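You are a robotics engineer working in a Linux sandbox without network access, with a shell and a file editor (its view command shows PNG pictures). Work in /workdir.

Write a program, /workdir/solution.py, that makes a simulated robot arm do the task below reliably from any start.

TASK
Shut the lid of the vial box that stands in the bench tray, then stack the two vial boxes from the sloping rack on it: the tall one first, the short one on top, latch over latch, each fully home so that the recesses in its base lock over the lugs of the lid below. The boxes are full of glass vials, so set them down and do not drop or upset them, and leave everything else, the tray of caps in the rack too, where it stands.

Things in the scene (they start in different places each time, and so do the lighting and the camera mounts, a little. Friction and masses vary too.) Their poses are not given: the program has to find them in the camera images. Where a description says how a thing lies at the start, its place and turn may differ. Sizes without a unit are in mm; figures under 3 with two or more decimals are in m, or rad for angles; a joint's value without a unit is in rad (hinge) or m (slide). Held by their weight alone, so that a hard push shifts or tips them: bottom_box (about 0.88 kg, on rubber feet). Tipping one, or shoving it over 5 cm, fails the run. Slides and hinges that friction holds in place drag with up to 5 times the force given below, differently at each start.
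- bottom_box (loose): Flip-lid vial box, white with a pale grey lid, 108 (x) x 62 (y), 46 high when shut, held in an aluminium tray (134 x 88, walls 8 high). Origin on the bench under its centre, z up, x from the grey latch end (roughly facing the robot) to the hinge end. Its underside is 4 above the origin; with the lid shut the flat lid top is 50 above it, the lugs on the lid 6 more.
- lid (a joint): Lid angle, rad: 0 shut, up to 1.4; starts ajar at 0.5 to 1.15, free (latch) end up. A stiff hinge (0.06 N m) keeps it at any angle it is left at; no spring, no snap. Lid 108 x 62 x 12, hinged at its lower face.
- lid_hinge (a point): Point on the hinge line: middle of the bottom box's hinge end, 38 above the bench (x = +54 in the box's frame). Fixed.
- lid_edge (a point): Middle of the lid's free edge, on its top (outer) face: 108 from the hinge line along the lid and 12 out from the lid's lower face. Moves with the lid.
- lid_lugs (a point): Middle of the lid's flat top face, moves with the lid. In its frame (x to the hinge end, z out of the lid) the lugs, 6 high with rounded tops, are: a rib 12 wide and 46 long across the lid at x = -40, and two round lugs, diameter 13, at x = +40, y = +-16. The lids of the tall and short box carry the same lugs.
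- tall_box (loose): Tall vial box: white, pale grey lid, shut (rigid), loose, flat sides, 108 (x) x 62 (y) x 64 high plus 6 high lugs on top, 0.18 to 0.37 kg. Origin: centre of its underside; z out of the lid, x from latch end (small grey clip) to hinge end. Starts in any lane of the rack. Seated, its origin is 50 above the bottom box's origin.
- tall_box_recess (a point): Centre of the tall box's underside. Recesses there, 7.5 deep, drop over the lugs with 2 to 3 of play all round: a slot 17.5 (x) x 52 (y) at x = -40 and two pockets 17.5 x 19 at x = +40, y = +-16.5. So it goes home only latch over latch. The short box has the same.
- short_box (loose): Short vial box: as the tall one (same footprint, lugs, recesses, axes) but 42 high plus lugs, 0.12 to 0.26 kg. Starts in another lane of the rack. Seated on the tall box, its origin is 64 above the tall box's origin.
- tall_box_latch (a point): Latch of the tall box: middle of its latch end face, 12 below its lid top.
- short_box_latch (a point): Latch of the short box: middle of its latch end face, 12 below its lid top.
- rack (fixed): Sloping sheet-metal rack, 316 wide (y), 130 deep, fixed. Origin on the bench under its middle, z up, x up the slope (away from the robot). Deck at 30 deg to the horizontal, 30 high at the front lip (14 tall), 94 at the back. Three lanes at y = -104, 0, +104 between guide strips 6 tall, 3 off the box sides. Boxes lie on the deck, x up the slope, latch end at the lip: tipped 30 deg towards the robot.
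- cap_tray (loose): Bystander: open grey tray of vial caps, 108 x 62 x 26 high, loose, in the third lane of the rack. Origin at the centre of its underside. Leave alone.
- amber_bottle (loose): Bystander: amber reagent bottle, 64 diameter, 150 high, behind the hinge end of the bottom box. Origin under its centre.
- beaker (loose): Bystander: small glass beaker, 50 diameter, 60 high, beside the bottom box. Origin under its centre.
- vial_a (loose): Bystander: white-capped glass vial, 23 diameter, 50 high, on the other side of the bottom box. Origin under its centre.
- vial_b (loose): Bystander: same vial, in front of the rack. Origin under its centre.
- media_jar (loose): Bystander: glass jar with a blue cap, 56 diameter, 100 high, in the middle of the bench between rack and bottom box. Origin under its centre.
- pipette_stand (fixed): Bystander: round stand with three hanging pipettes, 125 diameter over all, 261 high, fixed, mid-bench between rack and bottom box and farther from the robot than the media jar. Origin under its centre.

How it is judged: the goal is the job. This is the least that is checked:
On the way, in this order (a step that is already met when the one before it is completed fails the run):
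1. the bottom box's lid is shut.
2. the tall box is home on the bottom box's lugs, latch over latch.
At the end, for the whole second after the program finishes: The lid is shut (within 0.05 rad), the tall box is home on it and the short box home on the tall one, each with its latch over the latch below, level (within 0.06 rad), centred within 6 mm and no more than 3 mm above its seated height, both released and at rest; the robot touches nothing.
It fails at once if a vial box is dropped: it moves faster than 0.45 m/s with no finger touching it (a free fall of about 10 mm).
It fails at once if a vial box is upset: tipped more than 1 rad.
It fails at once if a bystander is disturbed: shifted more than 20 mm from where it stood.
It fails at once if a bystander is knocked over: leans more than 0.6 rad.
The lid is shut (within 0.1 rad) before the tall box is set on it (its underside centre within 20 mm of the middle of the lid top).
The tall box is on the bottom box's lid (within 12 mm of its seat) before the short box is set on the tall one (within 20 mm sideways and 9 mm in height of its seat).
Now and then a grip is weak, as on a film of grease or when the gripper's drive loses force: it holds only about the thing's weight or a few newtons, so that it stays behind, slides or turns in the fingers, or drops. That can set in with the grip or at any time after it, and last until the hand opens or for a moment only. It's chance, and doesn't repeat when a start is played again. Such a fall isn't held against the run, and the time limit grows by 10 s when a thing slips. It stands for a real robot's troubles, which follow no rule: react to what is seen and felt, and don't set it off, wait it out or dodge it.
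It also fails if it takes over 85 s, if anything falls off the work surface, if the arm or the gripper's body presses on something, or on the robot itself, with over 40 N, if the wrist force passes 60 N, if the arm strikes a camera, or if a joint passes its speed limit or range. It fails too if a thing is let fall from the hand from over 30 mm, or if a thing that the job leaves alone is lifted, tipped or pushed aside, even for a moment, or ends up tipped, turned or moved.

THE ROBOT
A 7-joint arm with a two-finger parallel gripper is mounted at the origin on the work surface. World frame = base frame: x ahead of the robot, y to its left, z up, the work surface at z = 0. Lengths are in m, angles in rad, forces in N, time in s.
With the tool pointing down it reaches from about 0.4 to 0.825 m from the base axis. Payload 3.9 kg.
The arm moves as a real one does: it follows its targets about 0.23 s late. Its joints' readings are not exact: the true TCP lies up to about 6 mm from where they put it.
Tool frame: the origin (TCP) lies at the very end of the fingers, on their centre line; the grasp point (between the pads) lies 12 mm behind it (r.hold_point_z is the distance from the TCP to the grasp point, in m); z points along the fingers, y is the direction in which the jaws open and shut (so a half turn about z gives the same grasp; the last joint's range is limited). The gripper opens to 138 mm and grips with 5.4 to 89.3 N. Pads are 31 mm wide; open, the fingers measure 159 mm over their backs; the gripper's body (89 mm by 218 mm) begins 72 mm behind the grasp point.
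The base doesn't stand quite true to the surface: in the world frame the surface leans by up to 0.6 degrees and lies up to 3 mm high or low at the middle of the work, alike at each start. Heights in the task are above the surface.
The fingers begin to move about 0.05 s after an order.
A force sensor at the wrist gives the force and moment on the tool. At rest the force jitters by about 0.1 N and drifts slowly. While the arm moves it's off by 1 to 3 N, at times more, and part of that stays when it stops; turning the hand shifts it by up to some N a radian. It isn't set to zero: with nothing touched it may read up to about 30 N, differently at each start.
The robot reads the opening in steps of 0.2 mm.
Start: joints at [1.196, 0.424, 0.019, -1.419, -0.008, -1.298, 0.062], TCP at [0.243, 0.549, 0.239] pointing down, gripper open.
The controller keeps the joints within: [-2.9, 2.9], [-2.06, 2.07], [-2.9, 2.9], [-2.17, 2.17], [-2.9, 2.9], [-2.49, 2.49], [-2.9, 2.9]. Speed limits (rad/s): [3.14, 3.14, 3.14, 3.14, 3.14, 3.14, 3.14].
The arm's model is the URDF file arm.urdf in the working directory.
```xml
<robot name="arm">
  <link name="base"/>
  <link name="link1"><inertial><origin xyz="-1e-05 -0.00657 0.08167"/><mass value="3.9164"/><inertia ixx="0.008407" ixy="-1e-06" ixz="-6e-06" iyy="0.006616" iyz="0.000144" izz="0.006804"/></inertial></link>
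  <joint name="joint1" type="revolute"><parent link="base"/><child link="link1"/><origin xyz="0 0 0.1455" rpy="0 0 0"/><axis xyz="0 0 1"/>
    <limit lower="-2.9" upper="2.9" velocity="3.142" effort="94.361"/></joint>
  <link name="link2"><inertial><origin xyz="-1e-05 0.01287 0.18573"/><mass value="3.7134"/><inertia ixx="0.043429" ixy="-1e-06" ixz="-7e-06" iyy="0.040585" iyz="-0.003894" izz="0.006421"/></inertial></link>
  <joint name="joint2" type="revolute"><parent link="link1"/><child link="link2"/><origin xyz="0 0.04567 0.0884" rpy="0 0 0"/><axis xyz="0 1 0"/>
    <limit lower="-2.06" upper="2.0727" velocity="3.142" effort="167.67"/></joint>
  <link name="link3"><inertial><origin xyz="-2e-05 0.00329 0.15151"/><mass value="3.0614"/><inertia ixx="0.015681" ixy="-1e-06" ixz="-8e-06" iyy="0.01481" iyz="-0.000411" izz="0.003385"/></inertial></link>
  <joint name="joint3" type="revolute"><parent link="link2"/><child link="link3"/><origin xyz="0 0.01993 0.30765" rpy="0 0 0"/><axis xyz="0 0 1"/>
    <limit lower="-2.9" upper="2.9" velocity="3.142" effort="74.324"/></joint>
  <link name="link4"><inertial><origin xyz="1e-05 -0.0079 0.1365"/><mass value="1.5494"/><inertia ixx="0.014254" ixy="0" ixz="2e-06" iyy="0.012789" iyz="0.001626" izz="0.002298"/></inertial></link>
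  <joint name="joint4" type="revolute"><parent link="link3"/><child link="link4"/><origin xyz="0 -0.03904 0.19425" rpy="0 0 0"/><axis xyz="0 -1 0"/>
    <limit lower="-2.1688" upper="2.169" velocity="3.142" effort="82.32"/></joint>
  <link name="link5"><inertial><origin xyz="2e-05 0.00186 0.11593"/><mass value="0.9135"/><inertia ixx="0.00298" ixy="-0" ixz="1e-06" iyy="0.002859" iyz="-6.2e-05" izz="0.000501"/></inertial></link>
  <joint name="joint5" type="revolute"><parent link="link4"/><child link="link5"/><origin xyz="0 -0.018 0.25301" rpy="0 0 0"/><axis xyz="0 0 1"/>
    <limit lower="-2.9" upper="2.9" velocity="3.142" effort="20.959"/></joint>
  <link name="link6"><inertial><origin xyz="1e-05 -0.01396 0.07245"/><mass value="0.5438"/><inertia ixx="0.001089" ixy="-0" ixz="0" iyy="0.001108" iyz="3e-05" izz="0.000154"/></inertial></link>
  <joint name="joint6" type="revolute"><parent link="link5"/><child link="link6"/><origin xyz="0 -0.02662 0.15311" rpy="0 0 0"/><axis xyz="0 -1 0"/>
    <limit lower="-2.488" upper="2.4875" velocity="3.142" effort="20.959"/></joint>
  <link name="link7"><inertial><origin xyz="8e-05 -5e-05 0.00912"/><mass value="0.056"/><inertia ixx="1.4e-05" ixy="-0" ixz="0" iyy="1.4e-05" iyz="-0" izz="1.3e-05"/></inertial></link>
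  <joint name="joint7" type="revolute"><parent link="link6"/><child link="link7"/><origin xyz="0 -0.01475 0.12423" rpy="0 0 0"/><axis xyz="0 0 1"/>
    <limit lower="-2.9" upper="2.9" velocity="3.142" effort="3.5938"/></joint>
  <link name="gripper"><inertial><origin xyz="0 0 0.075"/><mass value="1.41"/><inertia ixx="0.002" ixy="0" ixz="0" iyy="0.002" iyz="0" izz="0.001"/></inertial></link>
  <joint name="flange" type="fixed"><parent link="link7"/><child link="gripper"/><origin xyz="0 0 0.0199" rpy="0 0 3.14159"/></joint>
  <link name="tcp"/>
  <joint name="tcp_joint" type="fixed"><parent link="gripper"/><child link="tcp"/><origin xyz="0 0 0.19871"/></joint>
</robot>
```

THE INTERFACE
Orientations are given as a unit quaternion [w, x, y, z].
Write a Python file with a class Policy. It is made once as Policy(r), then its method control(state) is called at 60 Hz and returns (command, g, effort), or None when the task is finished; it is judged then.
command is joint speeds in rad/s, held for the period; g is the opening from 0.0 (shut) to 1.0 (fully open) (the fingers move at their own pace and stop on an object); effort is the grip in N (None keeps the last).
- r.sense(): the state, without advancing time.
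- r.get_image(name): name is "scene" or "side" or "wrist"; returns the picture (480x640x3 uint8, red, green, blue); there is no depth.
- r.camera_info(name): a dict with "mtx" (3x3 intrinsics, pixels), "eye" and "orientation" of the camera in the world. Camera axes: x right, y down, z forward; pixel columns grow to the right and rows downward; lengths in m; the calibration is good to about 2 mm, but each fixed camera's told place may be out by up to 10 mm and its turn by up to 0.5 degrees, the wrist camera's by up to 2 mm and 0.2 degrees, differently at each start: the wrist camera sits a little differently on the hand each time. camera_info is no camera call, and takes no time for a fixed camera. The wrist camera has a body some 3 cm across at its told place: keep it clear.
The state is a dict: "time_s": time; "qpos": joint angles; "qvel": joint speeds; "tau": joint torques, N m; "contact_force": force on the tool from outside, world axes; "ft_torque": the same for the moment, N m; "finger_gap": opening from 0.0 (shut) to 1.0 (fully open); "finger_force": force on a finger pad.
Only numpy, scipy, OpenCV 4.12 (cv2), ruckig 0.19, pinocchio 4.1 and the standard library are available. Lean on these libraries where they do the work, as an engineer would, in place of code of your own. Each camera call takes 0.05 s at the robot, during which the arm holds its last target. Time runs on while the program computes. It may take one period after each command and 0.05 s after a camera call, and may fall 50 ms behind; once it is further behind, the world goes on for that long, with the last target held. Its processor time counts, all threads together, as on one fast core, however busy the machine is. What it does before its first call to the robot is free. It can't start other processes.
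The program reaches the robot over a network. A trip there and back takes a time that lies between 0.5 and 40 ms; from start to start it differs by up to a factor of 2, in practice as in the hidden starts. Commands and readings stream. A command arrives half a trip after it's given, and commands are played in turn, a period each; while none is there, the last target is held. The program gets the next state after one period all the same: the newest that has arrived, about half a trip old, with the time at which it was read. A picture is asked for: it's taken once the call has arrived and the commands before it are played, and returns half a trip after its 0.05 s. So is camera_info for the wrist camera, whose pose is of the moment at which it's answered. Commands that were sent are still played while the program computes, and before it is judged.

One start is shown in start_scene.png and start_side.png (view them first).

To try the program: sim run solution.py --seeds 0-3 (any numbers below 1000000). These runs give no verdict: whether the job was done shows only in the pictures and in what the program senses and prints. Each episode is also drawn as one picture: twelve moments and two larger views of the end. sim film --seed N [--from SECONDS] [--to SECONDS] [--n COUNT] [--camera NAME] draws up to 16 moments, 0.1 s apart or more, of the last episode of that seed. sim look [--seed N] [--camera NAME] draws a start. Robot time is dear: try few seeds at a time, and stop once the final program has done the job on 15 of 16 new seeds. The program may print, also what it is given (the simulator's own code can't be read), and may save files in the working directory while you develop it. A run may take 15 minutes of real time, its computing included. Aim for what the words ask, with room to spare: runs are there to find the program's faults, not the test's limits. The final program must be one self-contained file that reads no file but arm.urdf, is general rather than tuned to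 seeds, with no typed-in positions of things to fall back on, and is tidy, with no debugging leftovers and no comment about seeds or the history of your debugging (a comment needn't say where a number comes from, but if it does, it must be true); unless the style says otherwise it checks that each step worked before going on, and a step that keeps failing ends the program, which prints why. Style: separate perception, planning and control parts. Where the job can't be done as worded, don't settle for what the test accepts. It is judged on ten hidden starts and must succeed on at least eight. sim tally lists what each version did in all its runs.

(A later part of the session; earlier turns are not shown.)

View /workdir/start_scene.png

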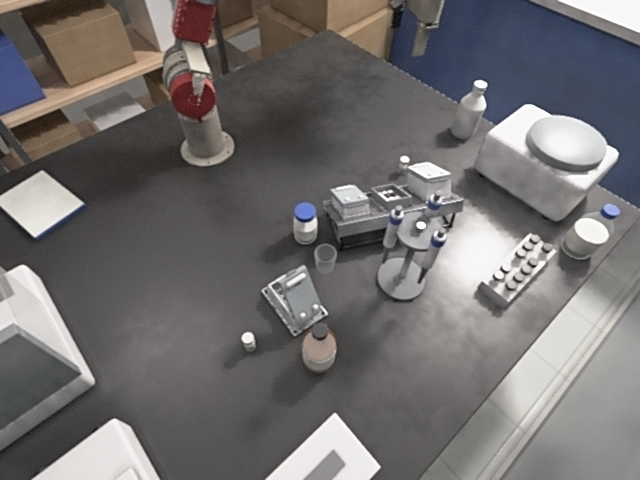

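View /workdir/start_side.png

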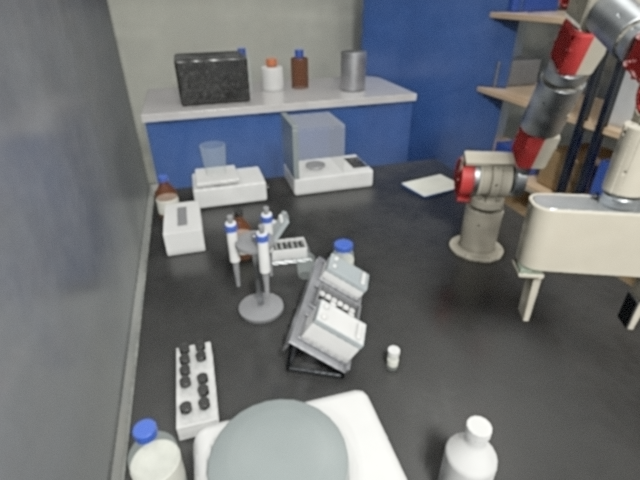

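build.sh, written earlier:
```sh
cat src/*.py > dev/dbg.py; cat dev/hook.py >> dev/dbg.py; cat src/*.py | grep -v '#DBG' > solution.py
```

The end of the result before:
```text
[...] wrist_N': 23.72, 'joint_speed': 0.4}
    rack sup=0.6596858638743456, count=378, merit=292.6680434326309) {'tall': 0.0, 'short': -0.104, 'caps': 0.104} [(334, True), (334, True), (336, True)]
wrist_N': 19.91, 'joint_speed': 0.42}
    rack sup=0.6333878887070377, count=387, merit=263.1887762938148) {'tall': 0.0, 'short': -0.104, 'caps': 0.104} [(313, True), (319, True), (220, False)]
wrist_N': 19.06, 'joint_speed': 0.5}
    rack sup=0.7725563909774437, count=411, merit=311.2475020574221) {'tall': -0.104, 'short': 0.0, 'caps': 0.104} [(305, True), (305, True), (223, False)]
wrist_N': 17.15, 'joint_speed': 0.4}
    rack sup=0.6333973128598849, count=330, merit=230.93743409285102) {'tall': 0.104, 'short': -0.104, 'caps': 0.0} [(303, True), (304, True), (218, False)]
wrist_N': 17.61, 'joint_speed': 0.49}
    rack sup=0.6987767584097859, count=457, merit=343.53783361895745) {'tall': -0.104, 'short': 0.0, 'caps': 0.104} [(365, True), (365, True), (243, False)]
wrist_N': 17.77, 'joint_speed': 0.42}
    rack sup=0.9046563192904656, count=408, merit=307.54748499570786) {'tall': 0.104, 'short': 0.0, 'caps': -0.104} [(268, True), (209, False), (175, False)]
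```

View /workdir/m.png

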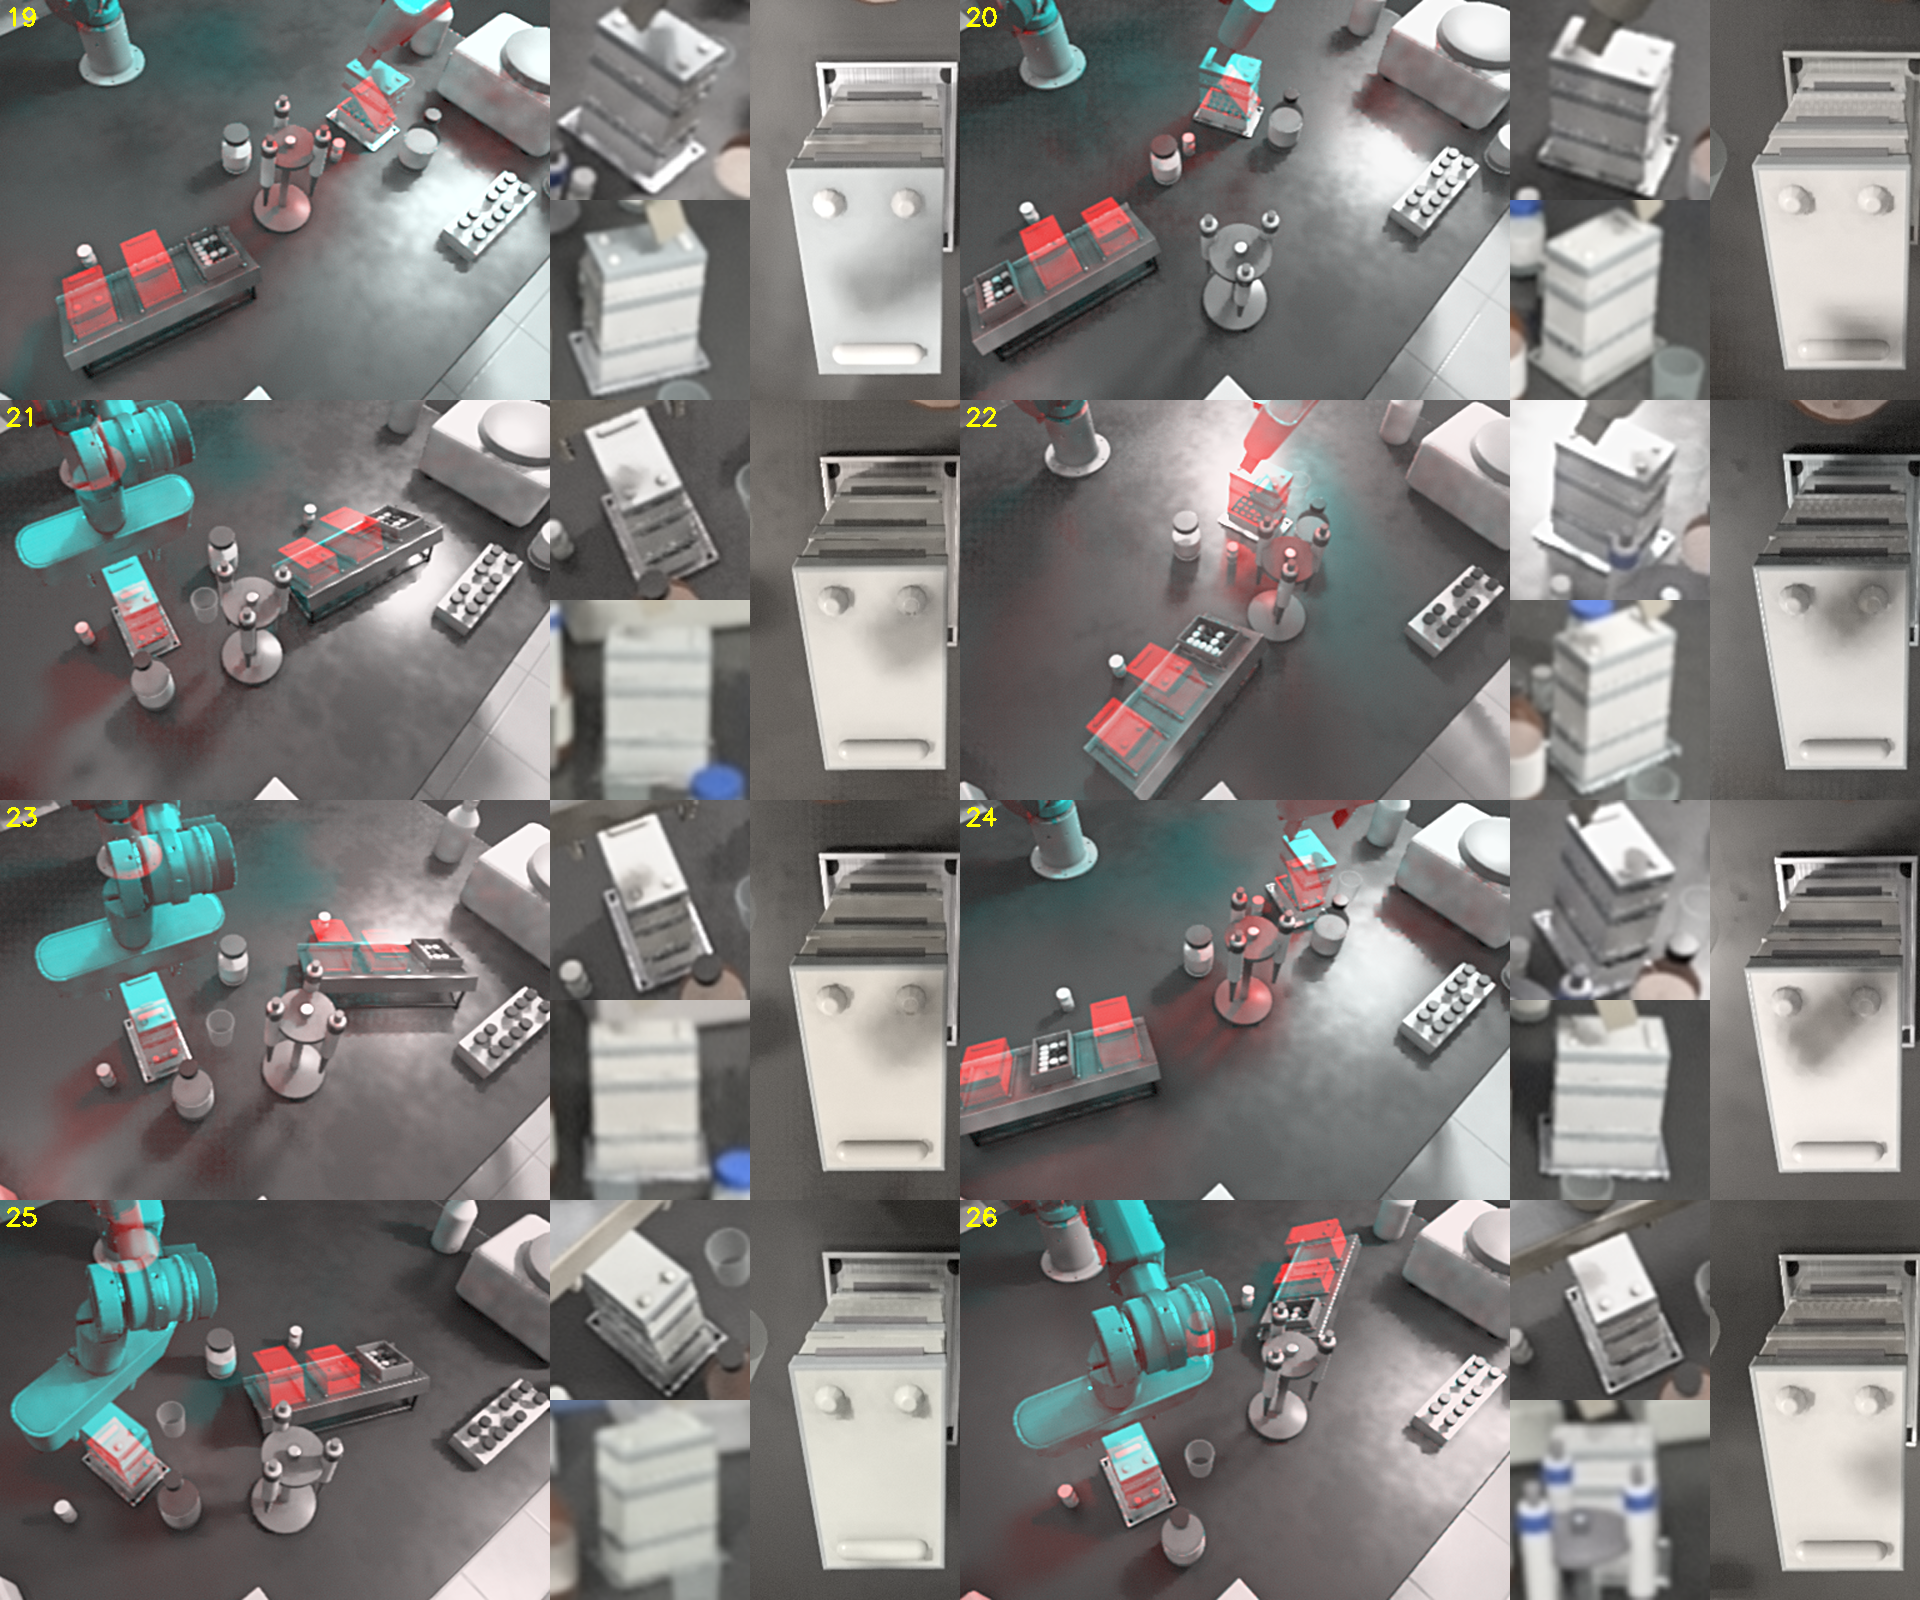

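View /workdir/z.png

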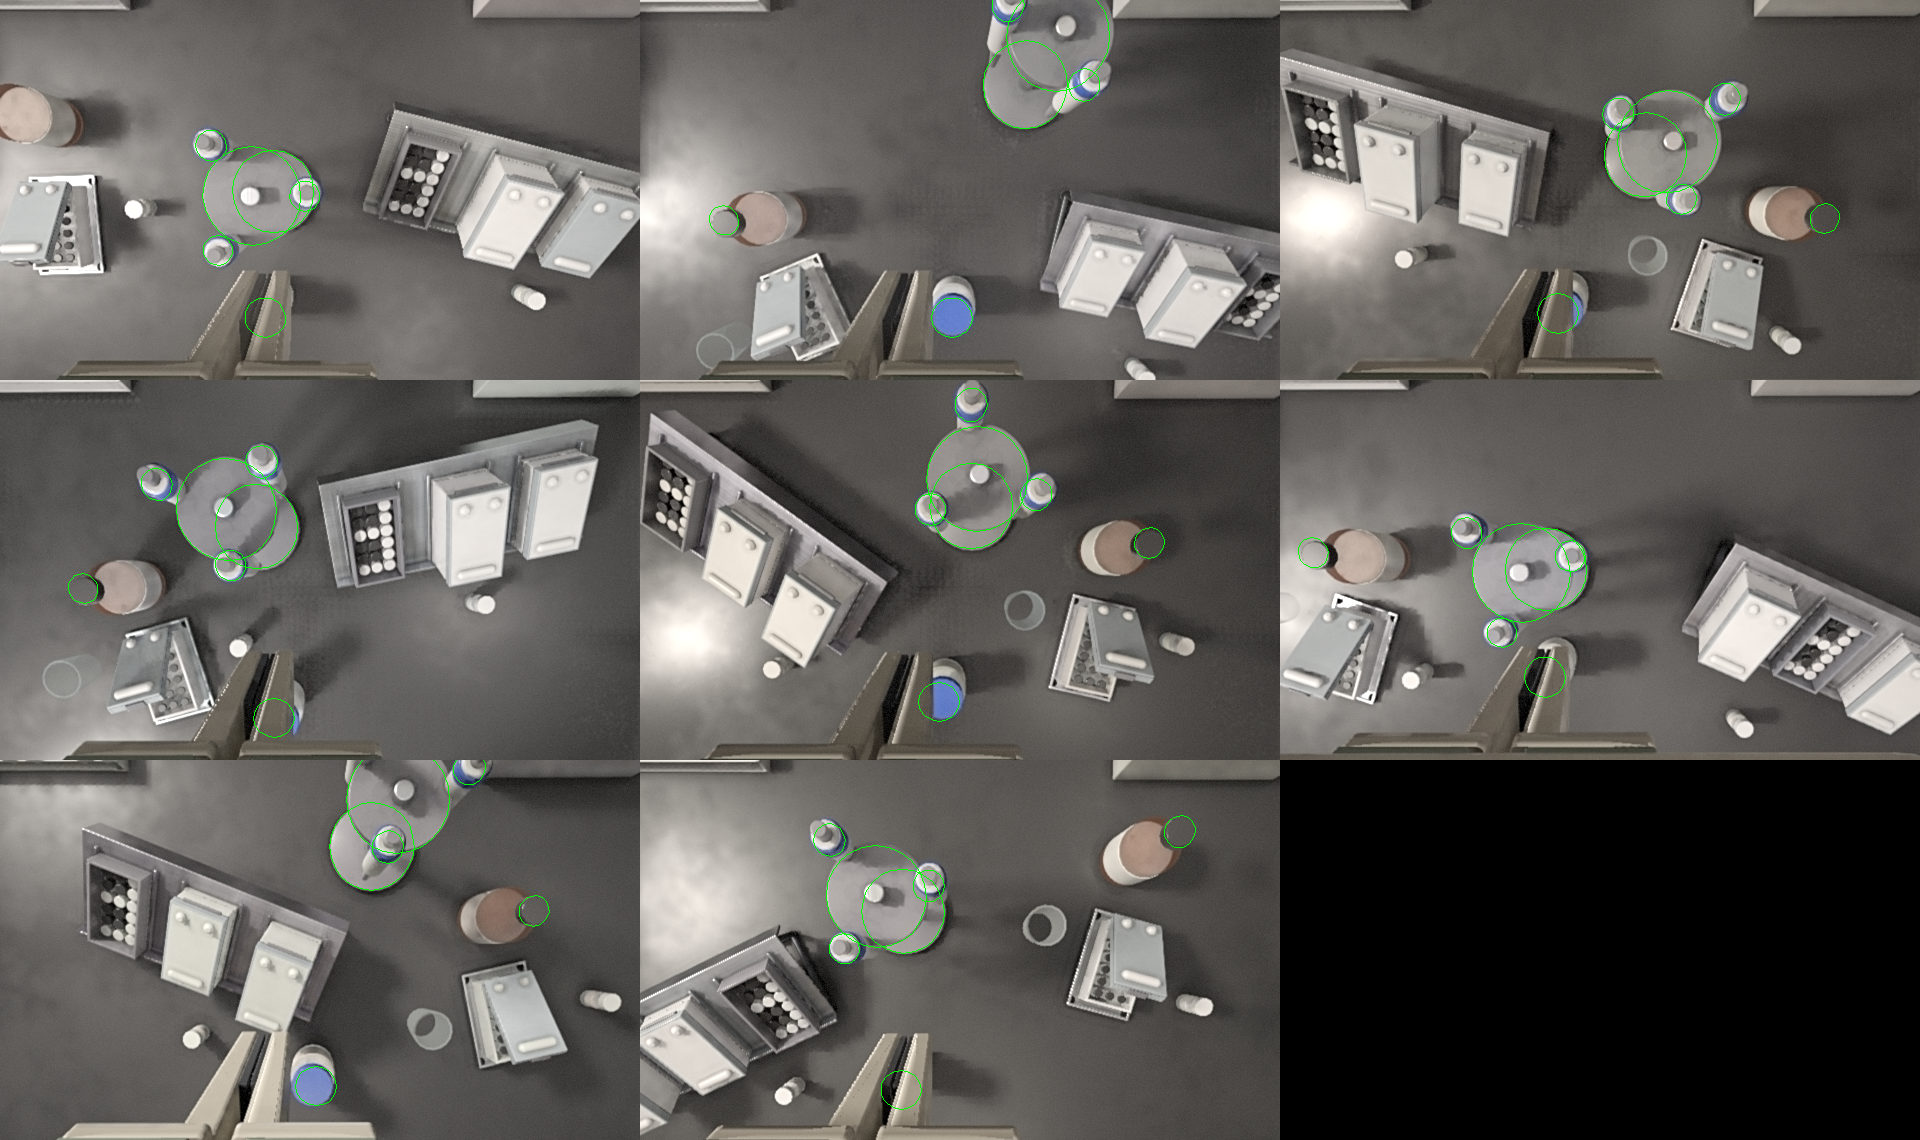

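```bash
cd /workdir && sh build.sh && wc -l solution.py && sed -n 1,520p solution.py
```

```text
1322 solution.py
"""Shut the lid of the bottom vial box, then stack the tall and the short box on it.

Parts: geometry, perception (edge models fitted to pictures), planning (kinematics and paths),
control (streaming of paths, guarded moves) and the task that ties them together.
Units are m, rad, N and s. Poses are 4x4 matrices.
"""
import itertools
from collections import deque
from dataclasses import dataclass

import cv2
import numpy as np
import pinocchio as pin
import ruckig
from scipy.interpolate import CubicSpline
from scipy.ndimage import uniform_filter1d
from scipy.spatial.transform import Rotation, Slerp

cv2.setNumThreads(1)

# ------------------------------------------------------------------------------------------------
# Geometry
# ------------------------------------------------------------------------------------------------
DT = 1 / 60
BOX_L, BOX_W = 0.108, 0.062
HEIGHT = {"bottom": 0.046, "tall": 0.064, "short": 0.042, "caps": 0.026}
LID_T, LUG_H = 0.012, 0.006
HINGE_Z, LID_TOP_Z = 0.038, 0.050
TRAY_L, TRAY_W, TRAY_H = 0.134, 0.088, 0.008
SLOPE = np.radians(30)
RACK_W, RACK_D, RACK_MID_Z = 0.316, 0.130, 0.062
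LANES = (-0.104, 0.0, 0.104)
STAND_R, STAND_H = 0.0625, 0.261
DISC_R, DISC_Z, PIPETTE_R = 0.045, 0.195, 0.0125
OPENING = 0.138
HOLD_DEPTH = 0.012   # TCP to grasp point
PAD_W = 0.031


class Failure(Exception):
    """A step cannot be done; the text says why."""


def pose(xyz=(0, 0, 0), rotvec=(0, 0, 0)):
    T = np.eye(4)
    T[:3, :3] = pin.exp3(np.asarray(rotvec, float))
    T[:3, 3] = xyz
    return T


def shift(x=0.0, y=0.0, z=0.0):
    return pose((x, y, z))


def pitch(angle):
    return pose(rotvec=(0, angle, 0))


def upright(x, y, yaw, z=0.0):
    return pose((x, y, z), (0, 0, yaw))


def inverse(T):
    out = np.eye(4)
    out[:3, :3] = T[:3, :3].T
    out[:3, 3] = -T[:3, :3].T @ T[:3, 3]
    return out


def apply(T, points):
    return points @ T[:3, :3].T + T[:3, 3]


def heading(T):
    return np.arctan2(T[1, 0], T[0, 0])


def bearing(T):
    return np.arctan2(T[1, 3], T[0, 3])


def nudged(T, params):
    """T moved by (x, y, z, rotation vector) in its own frame."""
    return T @ pose(params[:3], params[3:6])


def difference(A, B):
    """Translation and rotation vector of pose B in the frame of pose A."""
    D = inverse(A) @ B
    return D[:3, 3], pin.log3(D[:3, :3].copy())


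FLIP = pose(rotvec=(np.pi, 0, 0))   # a frame with z up -> the tool pointing down along it
DECK = shift(z=RACK_MID_Z) @ pitch(-SLOPE)   # rack origin -> middle of its deck


def lane_pose(rack, y):
    """Pose of a box that lies against the lip in the lane at y."""
    return rack @ DECK @ shift((BOX_L - RACK_D) / 2, y)


def lid_pose(base, angle):
    """Frame on the hinge line that turns with the lid, which extends along -x."""
    return base @ shift(BOX_L / 2, 0, HINGE_Z) @ pitch(angle)


# ------------------------------------------------------------------------------------------------
# Perception
# ------------------------------------------------------------------------------------------------
def edge_samples(start, end, face_a, face_b, bright=(0, 0, 0), step=0.003):
    """Rows of (point, tangent, the normals of the two faces that meet there, direction to the brighter side)."""
    start, run = np.array(start, float), np.subtract(end, start)
    length = np.linalg.norm(run)
    count = max(1, int(length / step))
    return [(start + run * (i + 0.5) / count, run / length, face_a, face_b, bright) for i in range(count)]


def cuboid_edges(lo, hi, kinds, step=0.003):
    """Samples of a cuboid's "top", "side" and "base" edges."""
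    rows, unit = [], np.eye(3)
    for axis, i, j in itertools.product(range(3), (0, 1), (0, 1)):
        a, b = [k for k in range(3) if k != axis]
        if ("side" if axis == 2 else "top" if j else "base") in kinds:
            corner = unit[a] * (lo, hi)[i][a] + unit[b] * (lo, hi)[j][b]
            rows += edge_samples(corner + unit[axis] * lo[axis], corner + unit[axis] * hi[axis],
                                 unit[a] * (2 * i - 1), unit[b] * (2 * j - 1), step=step)
    return rows


class Block:
    """A solid cuboid in some frame, with samples of the edges by which it is recognised."""

    def __init__(self, lo, hi, samples=()):
        self.lo, self.hi = np.array(lo, float), np.array(hi, float)
        self.corners = np.array(list(itertools.product(*zip(lo, hi))), float)
        self.points, self.tangents, self.face_a, self.face_b, self.bright = (
            np.array(samples, float).reshape(-1, 5, 3).transpose(1, 0, 2))

    def facing(self, eyes):
        """For each of the eyes and each sample, the cosines under which its two faces are seen."""
        span = np.linalg.norm(eyes - self.corners.mean(0), axis=-1, keepdims=True)
        return [(eyes @ face.T - (self.points * face).sum(1)) / span for face in (self.face_a, self.face_b)]

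    def thinned(self, stride):
        rows = np.stack([self.points, self.tangents, self.face_a, self.face_b, self.bright], 1)
        return Block(self.lo, self.hi, rows[::stride])

    def hides(self, eye, points, margin):
        """Which lines of sight from the eye to the points cross the block, grown by the margin."""
        ray = points - eye
        ray = np.where(np.abs(ray) < 1e-9, 1e-9, ray)
        t0, t1 = (self.lo - margin - eye) / ray, (self.hi + margin - eye) / ray
        enter, leave = np.minimum(t0, t1).max(1), np.maximum(t0, t1).min(1)
        return (enter < leave) & (enter < 1) & (leave > 0)

    def distance(self, points):
        excess = np.maximum(self.lo - points, points - self.hi)
        return np.linalg.norm(np.maximum(excess, 0), axis=-1) + np.minimum(excess.max(-1), 0)


def extent(length, width, z0, z1):
    return (-length / 2, -width / 2, z0), (length / 2, width / 2, z1)


def plain_block(lo, hi, kinds, step):
    return Block(lo, hi, cuboid_edges(lo, hi, kinds, step))


def circle(radius, z, count):
    """Points and tangents of a level circle about the z axis."""
    a = 2 * np.pi * np.arange(count) / count
    return (np.column_stack([radius * np.cos(a), radius * np.sin(a), np.full(count, z)]),
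            np.column_stack([-np.sin(a), np.cos(a), np.zeros(count)]))


def rod_edges(height, faint):
    """The dark hinge rod, which shows against the box itself whatever lies behind; see detailed_box."""
    x, z, back = BOX_L / 2, height - LID_T, (1, 0, 0)
    rows = edge_samples((x + 0.0024, -0.021, z - 0.0012), (x + 0.0024, 0.021, z - 0.0012), back, back, back, 0.003)
    for y in (-0.022, 0.022):
        rows += edge_samples((x + 0.0016, y, z - 0.0016), (x + 0.0016, y, z + 0.001), back, back, (0, y, 0), 0.0004)
    if faint:
        rows += edge_samples((x, -0.021, z + 0.0023), (x, 0.021, z + 0.0023), back, back, (0, 0, 1), 0.005)
    return rows


def detailed_box(height, faint):
    """A shut vial box as it looks from above its hinge end: foot, inset body, lid and hinge rod.

    The faint edges lie so close to others that they only serve once the pose is nearly right."""
    foot, seam = 0.0085, height - LID_T
    rows = cuboid_edges(*extent(BOX_L, BOX_W, 0, foot), ("base",), 0.005)
    rows += cuboid_edges(*extent(BOX_L, BOX_W, 0, foot), ("side",), 0.002)
    rows += cuboid_edges(*extent(BOX_L - 0.001, BOX_W - 0.001, foot, seam), ("side",), 0.002)
    lid = cuboid_edges(*extent(BOX_L, BOX_W, seam, height), ("top", "side"), 0.002)
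    hinge_top = [row[0][0] > BOX_L / 2 - 1e-6 and row[1][1] > 0 for row in lid]
    rows += [row for i, row in enumerate(lid) if not hinge_top[i] or (faint and i % 3 == 0)]
    return Block(*extent(BOX_L, BOX_W, 0, height), rows + rod_edges(height, faint))


BOX = {n: plain_block(*extent(BOX_L, BOX_W, 0, HEIGHT[n]), ("top", "side"), 0.006) for n in ("tall", "short", "caps")}
BOX_TOP = {n: plain_block(*extent(BOX_L, BOX_W, 0, HEIGHT[n]), ("top",), 0.018) for n in BOX}
CLOSE_BOX = {n: detailed_box(HEIGHT[n], False) for n in ("tall", "short")}
FINE_BOX = {n: detailed_box(HEIGHT[n], True) for n in ("tall", "short")}
ROD = {n: Block(*extent(BOX_L, BOX_W, 0, HEIGHT[n]), rod_edges(HEIGHT[n], False)) for n in ("tall", "short")}
TRAY = plain_block(*extent(TRAY_L, TRAY_W, 0, TRAY_H), ("top",), 0.004)
TRAY_RIM = plain_block(*extent(TRAY_L, TRAY_W, 0, TRAY_H), ("top",), 0.014)
BODY = plain_block(*extent(BOX_L, BOX_W, TRAY_H, HINGE_Z), ("top", "side"), 0.006)
LID = plain_block((-BOX_L, -BOX_W / 2, 0), (0, BOX_W / 2, LID_T), ("top", "side", "base"), 0.005)
DECK_SHEET = plain_block(*extent(RACK_D, RACK_W, -0.002, 0), ("top",), 0.012)
FIXED = 1e-5     # uncertainty that keeps a fit from changing a parameter
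GRAZING = 0.12   # cosine below which a face is seen too nearly edge-on to tell its edges apart
SURE, FAIR = 0.7, 0.55   # shares of a box's edges that must be found to stop searching, and to accept a fit
FACING = np.arange(-0.9, 0.91, 0.1)   # yaws of things that roughly face the robot


def hand_blocks(gap):
    """The parts of the hand that the wrist camera sees, in the tool frame."""
    half = gap * OPENING / 2
    blocks = [Block((-0.046, -0.11, -0.14), (0.015, 0.11, -0.084))]
    for side in (-1, 1):
        y0, y1 = sorted((side * half, side * (half + 0.012)))
        blocks.append(Block((-0.016, y0, -0.09), (0.016, y1, 0.001)))
        y0, y1 = sorted((side * half, side * (half + 0.045)))
        blocks.append(Block((-0.02, y0, -0.1), (0.019, y1, -0.082)))
    return blocks


class View:
    """A picture, the camera that took it and the pixels that the hand leaves free."""

    BINS = 8

    def __init__(self, image, mtx, camera, tool=None, gap=None):
        self.image, self.mtx, self.camera, self.tool = image, mtx, camera, tool
        self.eye, self.to_camera = camera[:3, 3], inverse(camera)
        self.grey = cv2.cvtColor(image, cv2.COLOR_RGB2GRAY).astype(np.float32)
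        self.free = np.zeros(self.grey.shape, np.uint8)
        self.free[3:-3, 3:-3] = 1
        self.hand = [] if tool is None else [(tool, block) for block in hand_blocks(gap)]
        for _, block in self.hand:
            outline = cv2.convexHull(self.project(apply(tool, block.corners)).astype(np.int32))
            cv2.fillConvexPoly(self.free, outline, 0)
        self.free = cv2.erode(self.free, np.ones((7, 7)))
        self._maps = {}

    def project(self, points):
        p = apply(self.to_camera, points)
        return p[..., :2] / np.maximum(p[..., 2:], 0.01) * self.mtx[0, 0] + self.mtx[:2, 2]

    def index(self, pixels):
        h, w = self.grey.shape
        return (np.clip(pixels[..., 1] + 0.5, 0, h - 1).astype(np.int32),
                np.clip(pixels[..., 0] + 0.5, 0, w - 1).astype(np.int32))

    def edge_map(self, reach):
        """Per edge direction: how much more edge lies within reach pixels than in the neighbourhood."""
        if reach not in self._maps:
            level = cv2.GaussianBlur(np.log(self.grey + 30), (0, 0), 0.9)
            gx, gy = (cv2.Sobel(level, cv2.CV_32F, *d, scale=1 / 8) for d in ((1, 0), (0, 1)))
            size, angle = cv2.cartToPolar(gx, gy)
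            strength = np.clip((size - 0.008) / 0.04, 0, 1)
            cos2, sin2 = np.cos(2 * angle), np.sin(2 * angle)
            maps = []
            for turn in 2 * np.pi * np.arange(self.BINS) / self.BINS:
                along = -cos2 * np.float32(np.cos(turn)) - sin2 * np.float32(np.sin(turn))
                edge = strength * np.clip((along - 0.6) / 0.3, 0, 1)
                edge = cv2.blur(cv2.dilate(edge, np.ones((reach, reach))), (reach, reach))
                maps.append((edge - 0.5 * cv2.blur(edge, (31, 31)) - 0.1) * self.free)
            self._maps[reach] = np.array(maps)
        return self._maps[reach]

    def edge_score(self, poses, points, tangents, reach):
        """The edge map's value for each pose and each of the points placed at that pose."""
        count = len(points)
        ends = np.column_stack([np.vstack([points, points + 0.002 * tangents]), np.ones(2 * count)])
        rows = (self.mtx @ self.to_camera[:3] @ poses).astype(np.float32)
        u, v, depth = (rows[:, i] @ ends.T.astype(np.float32) for i in range(3))
        u, v = u / depth, v / depth
        angle = np.arctan2(v[:, count:] - v[:, :count], u[:, count:] - u[:, :count])
        bins = (angle * (self.BINS / np.pi) + (self.BINS + 0.5)).astype(np.int32) % self.BINS
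        h, w = self.grey.shape
        column = np.clip(u[:, :count] + 0.5, 0, w - 1).astype(np.int32)
        row = np.clip(v[:, :count] + 0.5, 0, h - 1).astype(np.int32)
        return self.edge_map(reach).take((bins * h + row) * w + column)

    def visible(self, parts, k, others=()):
        """Which edge samples of part k show, and the direction to their brighter side; a part is (pose, block)."""
        T, block = parts[k]
        cos_a, cos_b = block.facing(apply(inverse(T), self.eye))
        points = apply(T, block.points)
        pixels = self.project(points)
        show = (np.maximum(cos_a, cos_b) > GRAZING) & ((pixels > 5) & (pixels < np.array(self.grey.shape[::-1]) - 6)).all(1)
        for i, (T_other, other) in enumerate([*parts, *others, *self.hand]):
            if i != k and show.any():
                back = inverse(T_other)
                margin = -0.0005 if i < len(parts) else 0.002
                show[show] = ~other.hides(apply(back, self.eye), apply(back, points[show]), margin)
        outline = (cos_a * cos_b < 0)[:, None] & ~block.bright.any(1, keepdims=True)
        return show, np.where(outline, -block.face_a - block.face_b, block.bright) @ T[:3, :3].T

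    def find_edges(self, pixels, normals, signs, reach):
        """Offset along each normal of the clearest edge within reach pixels, and its contrast.

        Where a sign says which side should be the brighter, edges of the other sense count for little."""
        steps = np.arange(-reach - 1.5, reach + 1.51, 0.5)
        along = normals[:, ::-1] * (1, -1)
        profile = 0
        for side in (-2, -1, 0, 1, 2):
            grid = ((pixels + side * along)[:, None] + steps[:, None] * normals[:, None]).astype(np.float32)
            profile = profile + cv2.remap(self.grey, grid, None, cv2.INTER_LINEAR) / 5
        slope, steps = profile[:, 2:] - profile[:, :-2], steps[1:-1]
        slope = np.abs(slope) * np.where(slope * signs[:, None] < 0, 0.3, 1)
        mid = slope[:, 1:-1]
        peak = (mid >= slope[:, :-2]) & (mid >= slope[:, 2:])
        merit = peak * np.sqrt(np.minimum(mid, 90)) * np.exp(-0.7 * (steps[1:-1] / reach) ** 2)
        best, rows = merit.argmax(1) + 1, np.arange(len(pixels))
        a, b, c = (slope[rows, best + d] for d in (-1, 0, 1))
        offset = steps[best] + 0.5 * np.clip(0.5 * (a - c) / np.minimum(a - 2 * b + c, -1e-6), -0.5, 0.5)
        return offset, b * (merit.max(1) > 0)


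@dataclass
class Fit:
    params: np.ndarray
    support: float   # share of the visible edge samples that lie on an edge of the picture
    count: int       # number of those that do
    merit: float     # the same, each weighted by its contrast and by how well it fits


def fit_edges(views, model, start, sigma, reaches=(6, 4, 3, 2, 2), others=()):
    """Fit model(params) -> [(pose, block)] to the edges in the views; sigma says how far start is trusted."""
    start, sigma = np.array(start, float), np.array(sigma, float)
    params = start.copy()
    for reach in reaches:
        variants = [model(params)] + [model(params + d) for d in 1e-4 * np.eye(len(params))]
        parts = variants[0]
        points = np.array([np.vstack([apply(T, block.points) for T, block in v]) for v in variants])
        tangents = np.vstack([block.tangents @ T[:3, :3].T for T, block in parts])
        rows = []
        for view in views:
            show, bright = map(np.concatenate, zip(*[view.visible(parts, k, others) for k in range(len(parts))]))
            if show.any():
                pixels = view.project(points[:, show])
                along, lighter = (view.project(points[0, show] + 0.001 * d[show]) - pixels[0] for d in (tangents, bright))
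                normals = along[:, ::-1] * (1, -1) / (np.linalg.norm(along, axis=1, keepdims=True) + 1e-9)
                signs = np.sign((lighter * normals).sum(1)) * bright[show].any(1)
                jacobian = ((pixels[1:] - pixels[0]) * normals).sum(2).T / 1e-4
                rows.append(np.column_stack([*view.find_edges(pixels[0], normals, signs, reach), jacobian]))
        if not rows:
            return Fit(params, 0.0, 0, 0.0)
        rows = np.vstack(rows)
        offset, contrast, jacobian = rows[:, 0], rows[:, 1], rows[:, 2:]
        trust, step = np.clip((contrast - 2) / 12, 0, 1), np.zeros(len(params))
        for scale in np.geomspace(reach, 0.3 * reach, 6):
            weight = trust / (1 + ((offset - jacobian @ step) / scale) ** 2) ** 2
            step = np.linalg.solve((jacobian.T * weight) @ jacobian + np.diag(sigma ** -2),
                                   (jacobian.T * weight) @ offset + (start - params) / sigma ** 2)
        params += step
    miss = offset - jacobian @ step
    good = (np.abs(miss) < 1.0) & (contrast > 4)
    return Fit(params, float(good.mean()), int(good.sum()), float(trust @ np.exp(-(miss / 0.8) ** 2)))


def match(views, parts, reach=3):
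    """Edge score of a set of parts: the more of their visible edges show, the higher."""
    total = 0.0
    for view in views:
        for k, (T, block) in enumerate(parts):
            show, _ = view.visible(parts, k)
            total += view.edge_score(T[None], block.points[show], block.tangents[show], reach).sum()
    return total


def score_poses(views, block, poses, reach):
    """Edge score of a block at each of many poses; only the hand and the block itself are taken to hide it."""
    score = np.zeros(len(poses))
    centres = poses[:, :3] @ np.append(block.points.mean(0), 1)
    for view in views:
        seen = np.flatnonzero(np.abs(view.project(centres) - view.mtx[:2, 2]).max(1) < view.mtx[0, 2])
        for chunk in np.array_split(seen, len(seen) // 2000 + 1):
            eyes = np.einsum("nji,nj->ni", poses[chunk, :3, :3], view.eye - poses[chunk, :3, 3])
            shown = np.maximum(*block.facing(eyes)) > GRAZING
            score[chunk] += (view.edge_score(poses[chunk], block.points, block.tangents, reach) * shown).sum(1)
    return score


def placed(xy, T):
    """Copies of pose T, shifted to each of the points xy."""
    poses = np.tile(T, (len(xy), 1, 1))
    poses[:, :2, 3] += xy
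    return poses


def search_bench(views, T, block, places, yaws, keep):
    """The best few (x, y, yaw) of an upright frame that has the block at pose T."""
    xy, yaw = np.tile(places, (len(yaws), 1)), np.repeat(yaws, len(places))
    score = np.concatenate([score_poses(views, block, placed(places, upright(0, 0, a) @ T), 5) for a in yaws])
    found = []
    for _ in range(keep):
        i = score.argmax()
        found.append(np.array([*xy[i], yaw[i]]))
        score[(np.hypot(*(xy - xy[i]).T) < 0.02) & (np.abs(yaw - yaw[i]) < 0.3)] = -np.inf
    return found


def bench_grid(step, near=0.38, far=0.8):
    """Points of the bench in front of the robot and within its reach."""
    xy = np.stack(np.meshgrid(np.arange(0.1, far, step), np.arange(-far, far, step)), -1).reshape(-1, 2)
    radius = np.linalg.norm(xy, axis=1)
    return xy[(radius > near) & (radius < far) & (np.abs(xy[:, 1]) < 1.5 * xy[:, 0])]


def at_height(xy, z):
    return np.column_stack([xy, np.full(len(xy), z)])


def bright_places(views, xy, z):
    """Those points where, at height z, something brighter than the bench around it shows."""
    seen, bright = np.zeros(len(xy)), np.zeros(len(xy))
    for view in views:
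        at = view.index(view.project(at_height(xy, z)))
        level = cv2.blur(cv2.dilate(view.grey, np.ones((9, 9))), (21, 21))
        ground = cv2.erode(cv2.blur(view.grey, (15, 15)), np.ones((121, 121)))
        seen += view.free[at]
        bright += view.free[at] * (level[at] > 1.15 * ground[at] + 25)
    return xy[bright > 0.6 * seen]


def bottom_parts(base, angle):
    return [(base, TRAY), (base, BODY), (lid_pose(base, angle), LID)]


def rack_parts(rack, lanes):
    return [(rack @ DECK, DECK_SHEET)] + [(lane_pose(rack, y), BOX[name]) for name, y in lanes.items()]


def best_lid_angle(views, base):
    angles = np.arange(0, 1.4, 0.04)
    return angles[np.argmax([match(views, bottom_parts(base, a)[1:]) for a in angles])]


def find_bottom_box(views, rack, stand):
    """Pose of the bottom box and the angle of its lid, from wherever the rack and the stand leave room."""
    places, results = bright_places(views, bench_grid(0.006, far=0.75), 0.03), []
    places = places[(DECK_SHEET.distance(apply(inverse(rack), at_height(places, 0))) > TRAY_W / 2)
                    & (np.linalg.norm(places - stand, axis=1) > STAND_R + TRAY_W / 2)]
    for start in search_bench(views, np.eye(4), TRAY_RIM, places, FACING, 8):
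        base = upright(*fit_edges(views, lambda p: [(upright(*p), TRAY)], start, (0.01, 0.01, 0.2), (5, 3)).params)
        results.append((max(match(views, bottom_parts(base, a)) for a in np.arange(0.55, 1.2, 0.14)), base))
    base = max(results, key=lambda r: r[0])[1]
    fits = [fit_edges(views, lambda p: bottom_parts(base @ upright(*p[:4]), p[4]),
                      (0, 0, 0, z, best_lid_angle(views, base @ shift(z=z))), (0.01, 0.01, 0.1, 0.003, 0.1), (4, 3, 2, 2))
            for z in (0.002, -0.005)]
    fit = max(fits, key=lambda f: f.merit)
    if fit.support < 0.4:
        raise Failure("the bottom box was not found")
    return base @ upright(*fit.params[:4]), fit.params[4]


def find_rack(views):
    """Pose of the rack and the lane (its y) of each thing in it."""
    places, results = bright_places(views, bench_grid(0.008, far=0.75), 0.10), []
    nearby = np.array([upright(*p) for p in itertools.product(np.arange(-0.02, 0.021, 0.004), (-0.004, 0, 0.004),
                                                              np.arange(-0.09, 0.091, 0.03))])
    for name in ("tall", "short"):
        for start in search_bench(views, lane_pose(np.eye(4), 0), BOX_TOP[name], places, FACING, 3):
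            for own_lane in LANES:
                racks = upright(*start) @ nearby @ shift(y=-own_lane)
                deck = score_poses(views, DECK_SHEET, racks @ DECK, 5)
                for order in itertools.permutations(LANES):
                    lanes = dict(zip(BOX, order))
                    if lanes[name] == own_lane:
                        score = 0.5 * deck + sum(score_poses(views, BOX_TOP[n], lane_pose(racks, y), 5) for n, y in lanes.items())
                        results.append((score.max(), racks[score.argmax()], lanes))
    fits = []
    for _, rack, lanes in sorted(results, key=lambda r: -r[0])[:3]:
        fit = fit_edges(views, lambda p: rack_parts(upright(*p), lanes), (*rack[:2, 3], heading(rack), 0),
                        (0.01, 0.01, 0.1, 0.003), (4, 3, 2))
        fits.append((match(views, rack_parts(upright(*fit.params), lanes)), fit, lanes))
    _, fit, lanes = max(fits, key=lambda f: f[0])
    if fit.support < 0.35:
        raise Failure("the rack was not found")
    return upright(*fit.params), lanes


def find_stand(views):
    """Place of the pipette stand, from the rims of its foot and of its top disc."""
    points, tangents = np.hstack([circle(0.055, 0.003, 24), circle(DISC_R, 0.186, 24)])
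    xy = bench_grid(0.005, 0.45, 0.9)
    xy = xy[np.abs(xy[:, 1]) < 0.3]
    score = sum(view.edge_score(placed(xy, np.eye(4)), points, tangents, 5).sum(1) for view in views)
    up = (0, 0, 1)
    rims = Block((0, 0, 0), (0, 0, 0), [(p, t, up, up, (0, 0, 0)) for p, t in zip(points, tangents)])
    return refine(views, rims, shift(*xy[score.argmax()]), (0.005, 0.005, 0.003, FIXED, FIXED, FIXED), (4, 3, 2))[0][:2, 3]


def colour_share(views, channel, ratio, points):
    """For each set of points, the share in all views where the channel outshines green by the ratio."""
    shares, seen = np.zeros(len(points)), np.zeros(len(points))
    for view in views:
        rgb = cv2.blur(view.image, (3, 3)).astype(np.float32)
        mask = rgb[..., channel] > ratio * rgb[..., 1] + 5
        at = view.index(view.project(points))
        shares += (mask[at] * view.free[at]).mean(1)
        seen += view.free[at].mean(1)
    return shares / (seen + 0.5)


def find_pipettes(views, stand):
    """Places of the three pipettes, from their blue bands; all that they could have, if those do not show."""
    places = circle(STAND_R - PIPETTE_R, 0, 90)[0][:, :2].reshape(3, 30, 2).transpose(1, 0, 2) + stand
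    band = np.vstack([circle(0.011, z, 8)[0] for z in (0.216, 0.224)])
    share = colour_share(views, 2, 1.25, np.array([(at_height(xy, 0)[:, None] + band).reshape(-1, 3) for xy in places]))
    return places[share.argmax()] if share.max() > 0.07 else places[::5].reshape(-1, 2)


def find_jar(views):
    """Place of the media jar, from its blue cap."""
    xy = bench_grid(0.005, 0.3, 0.7)
```

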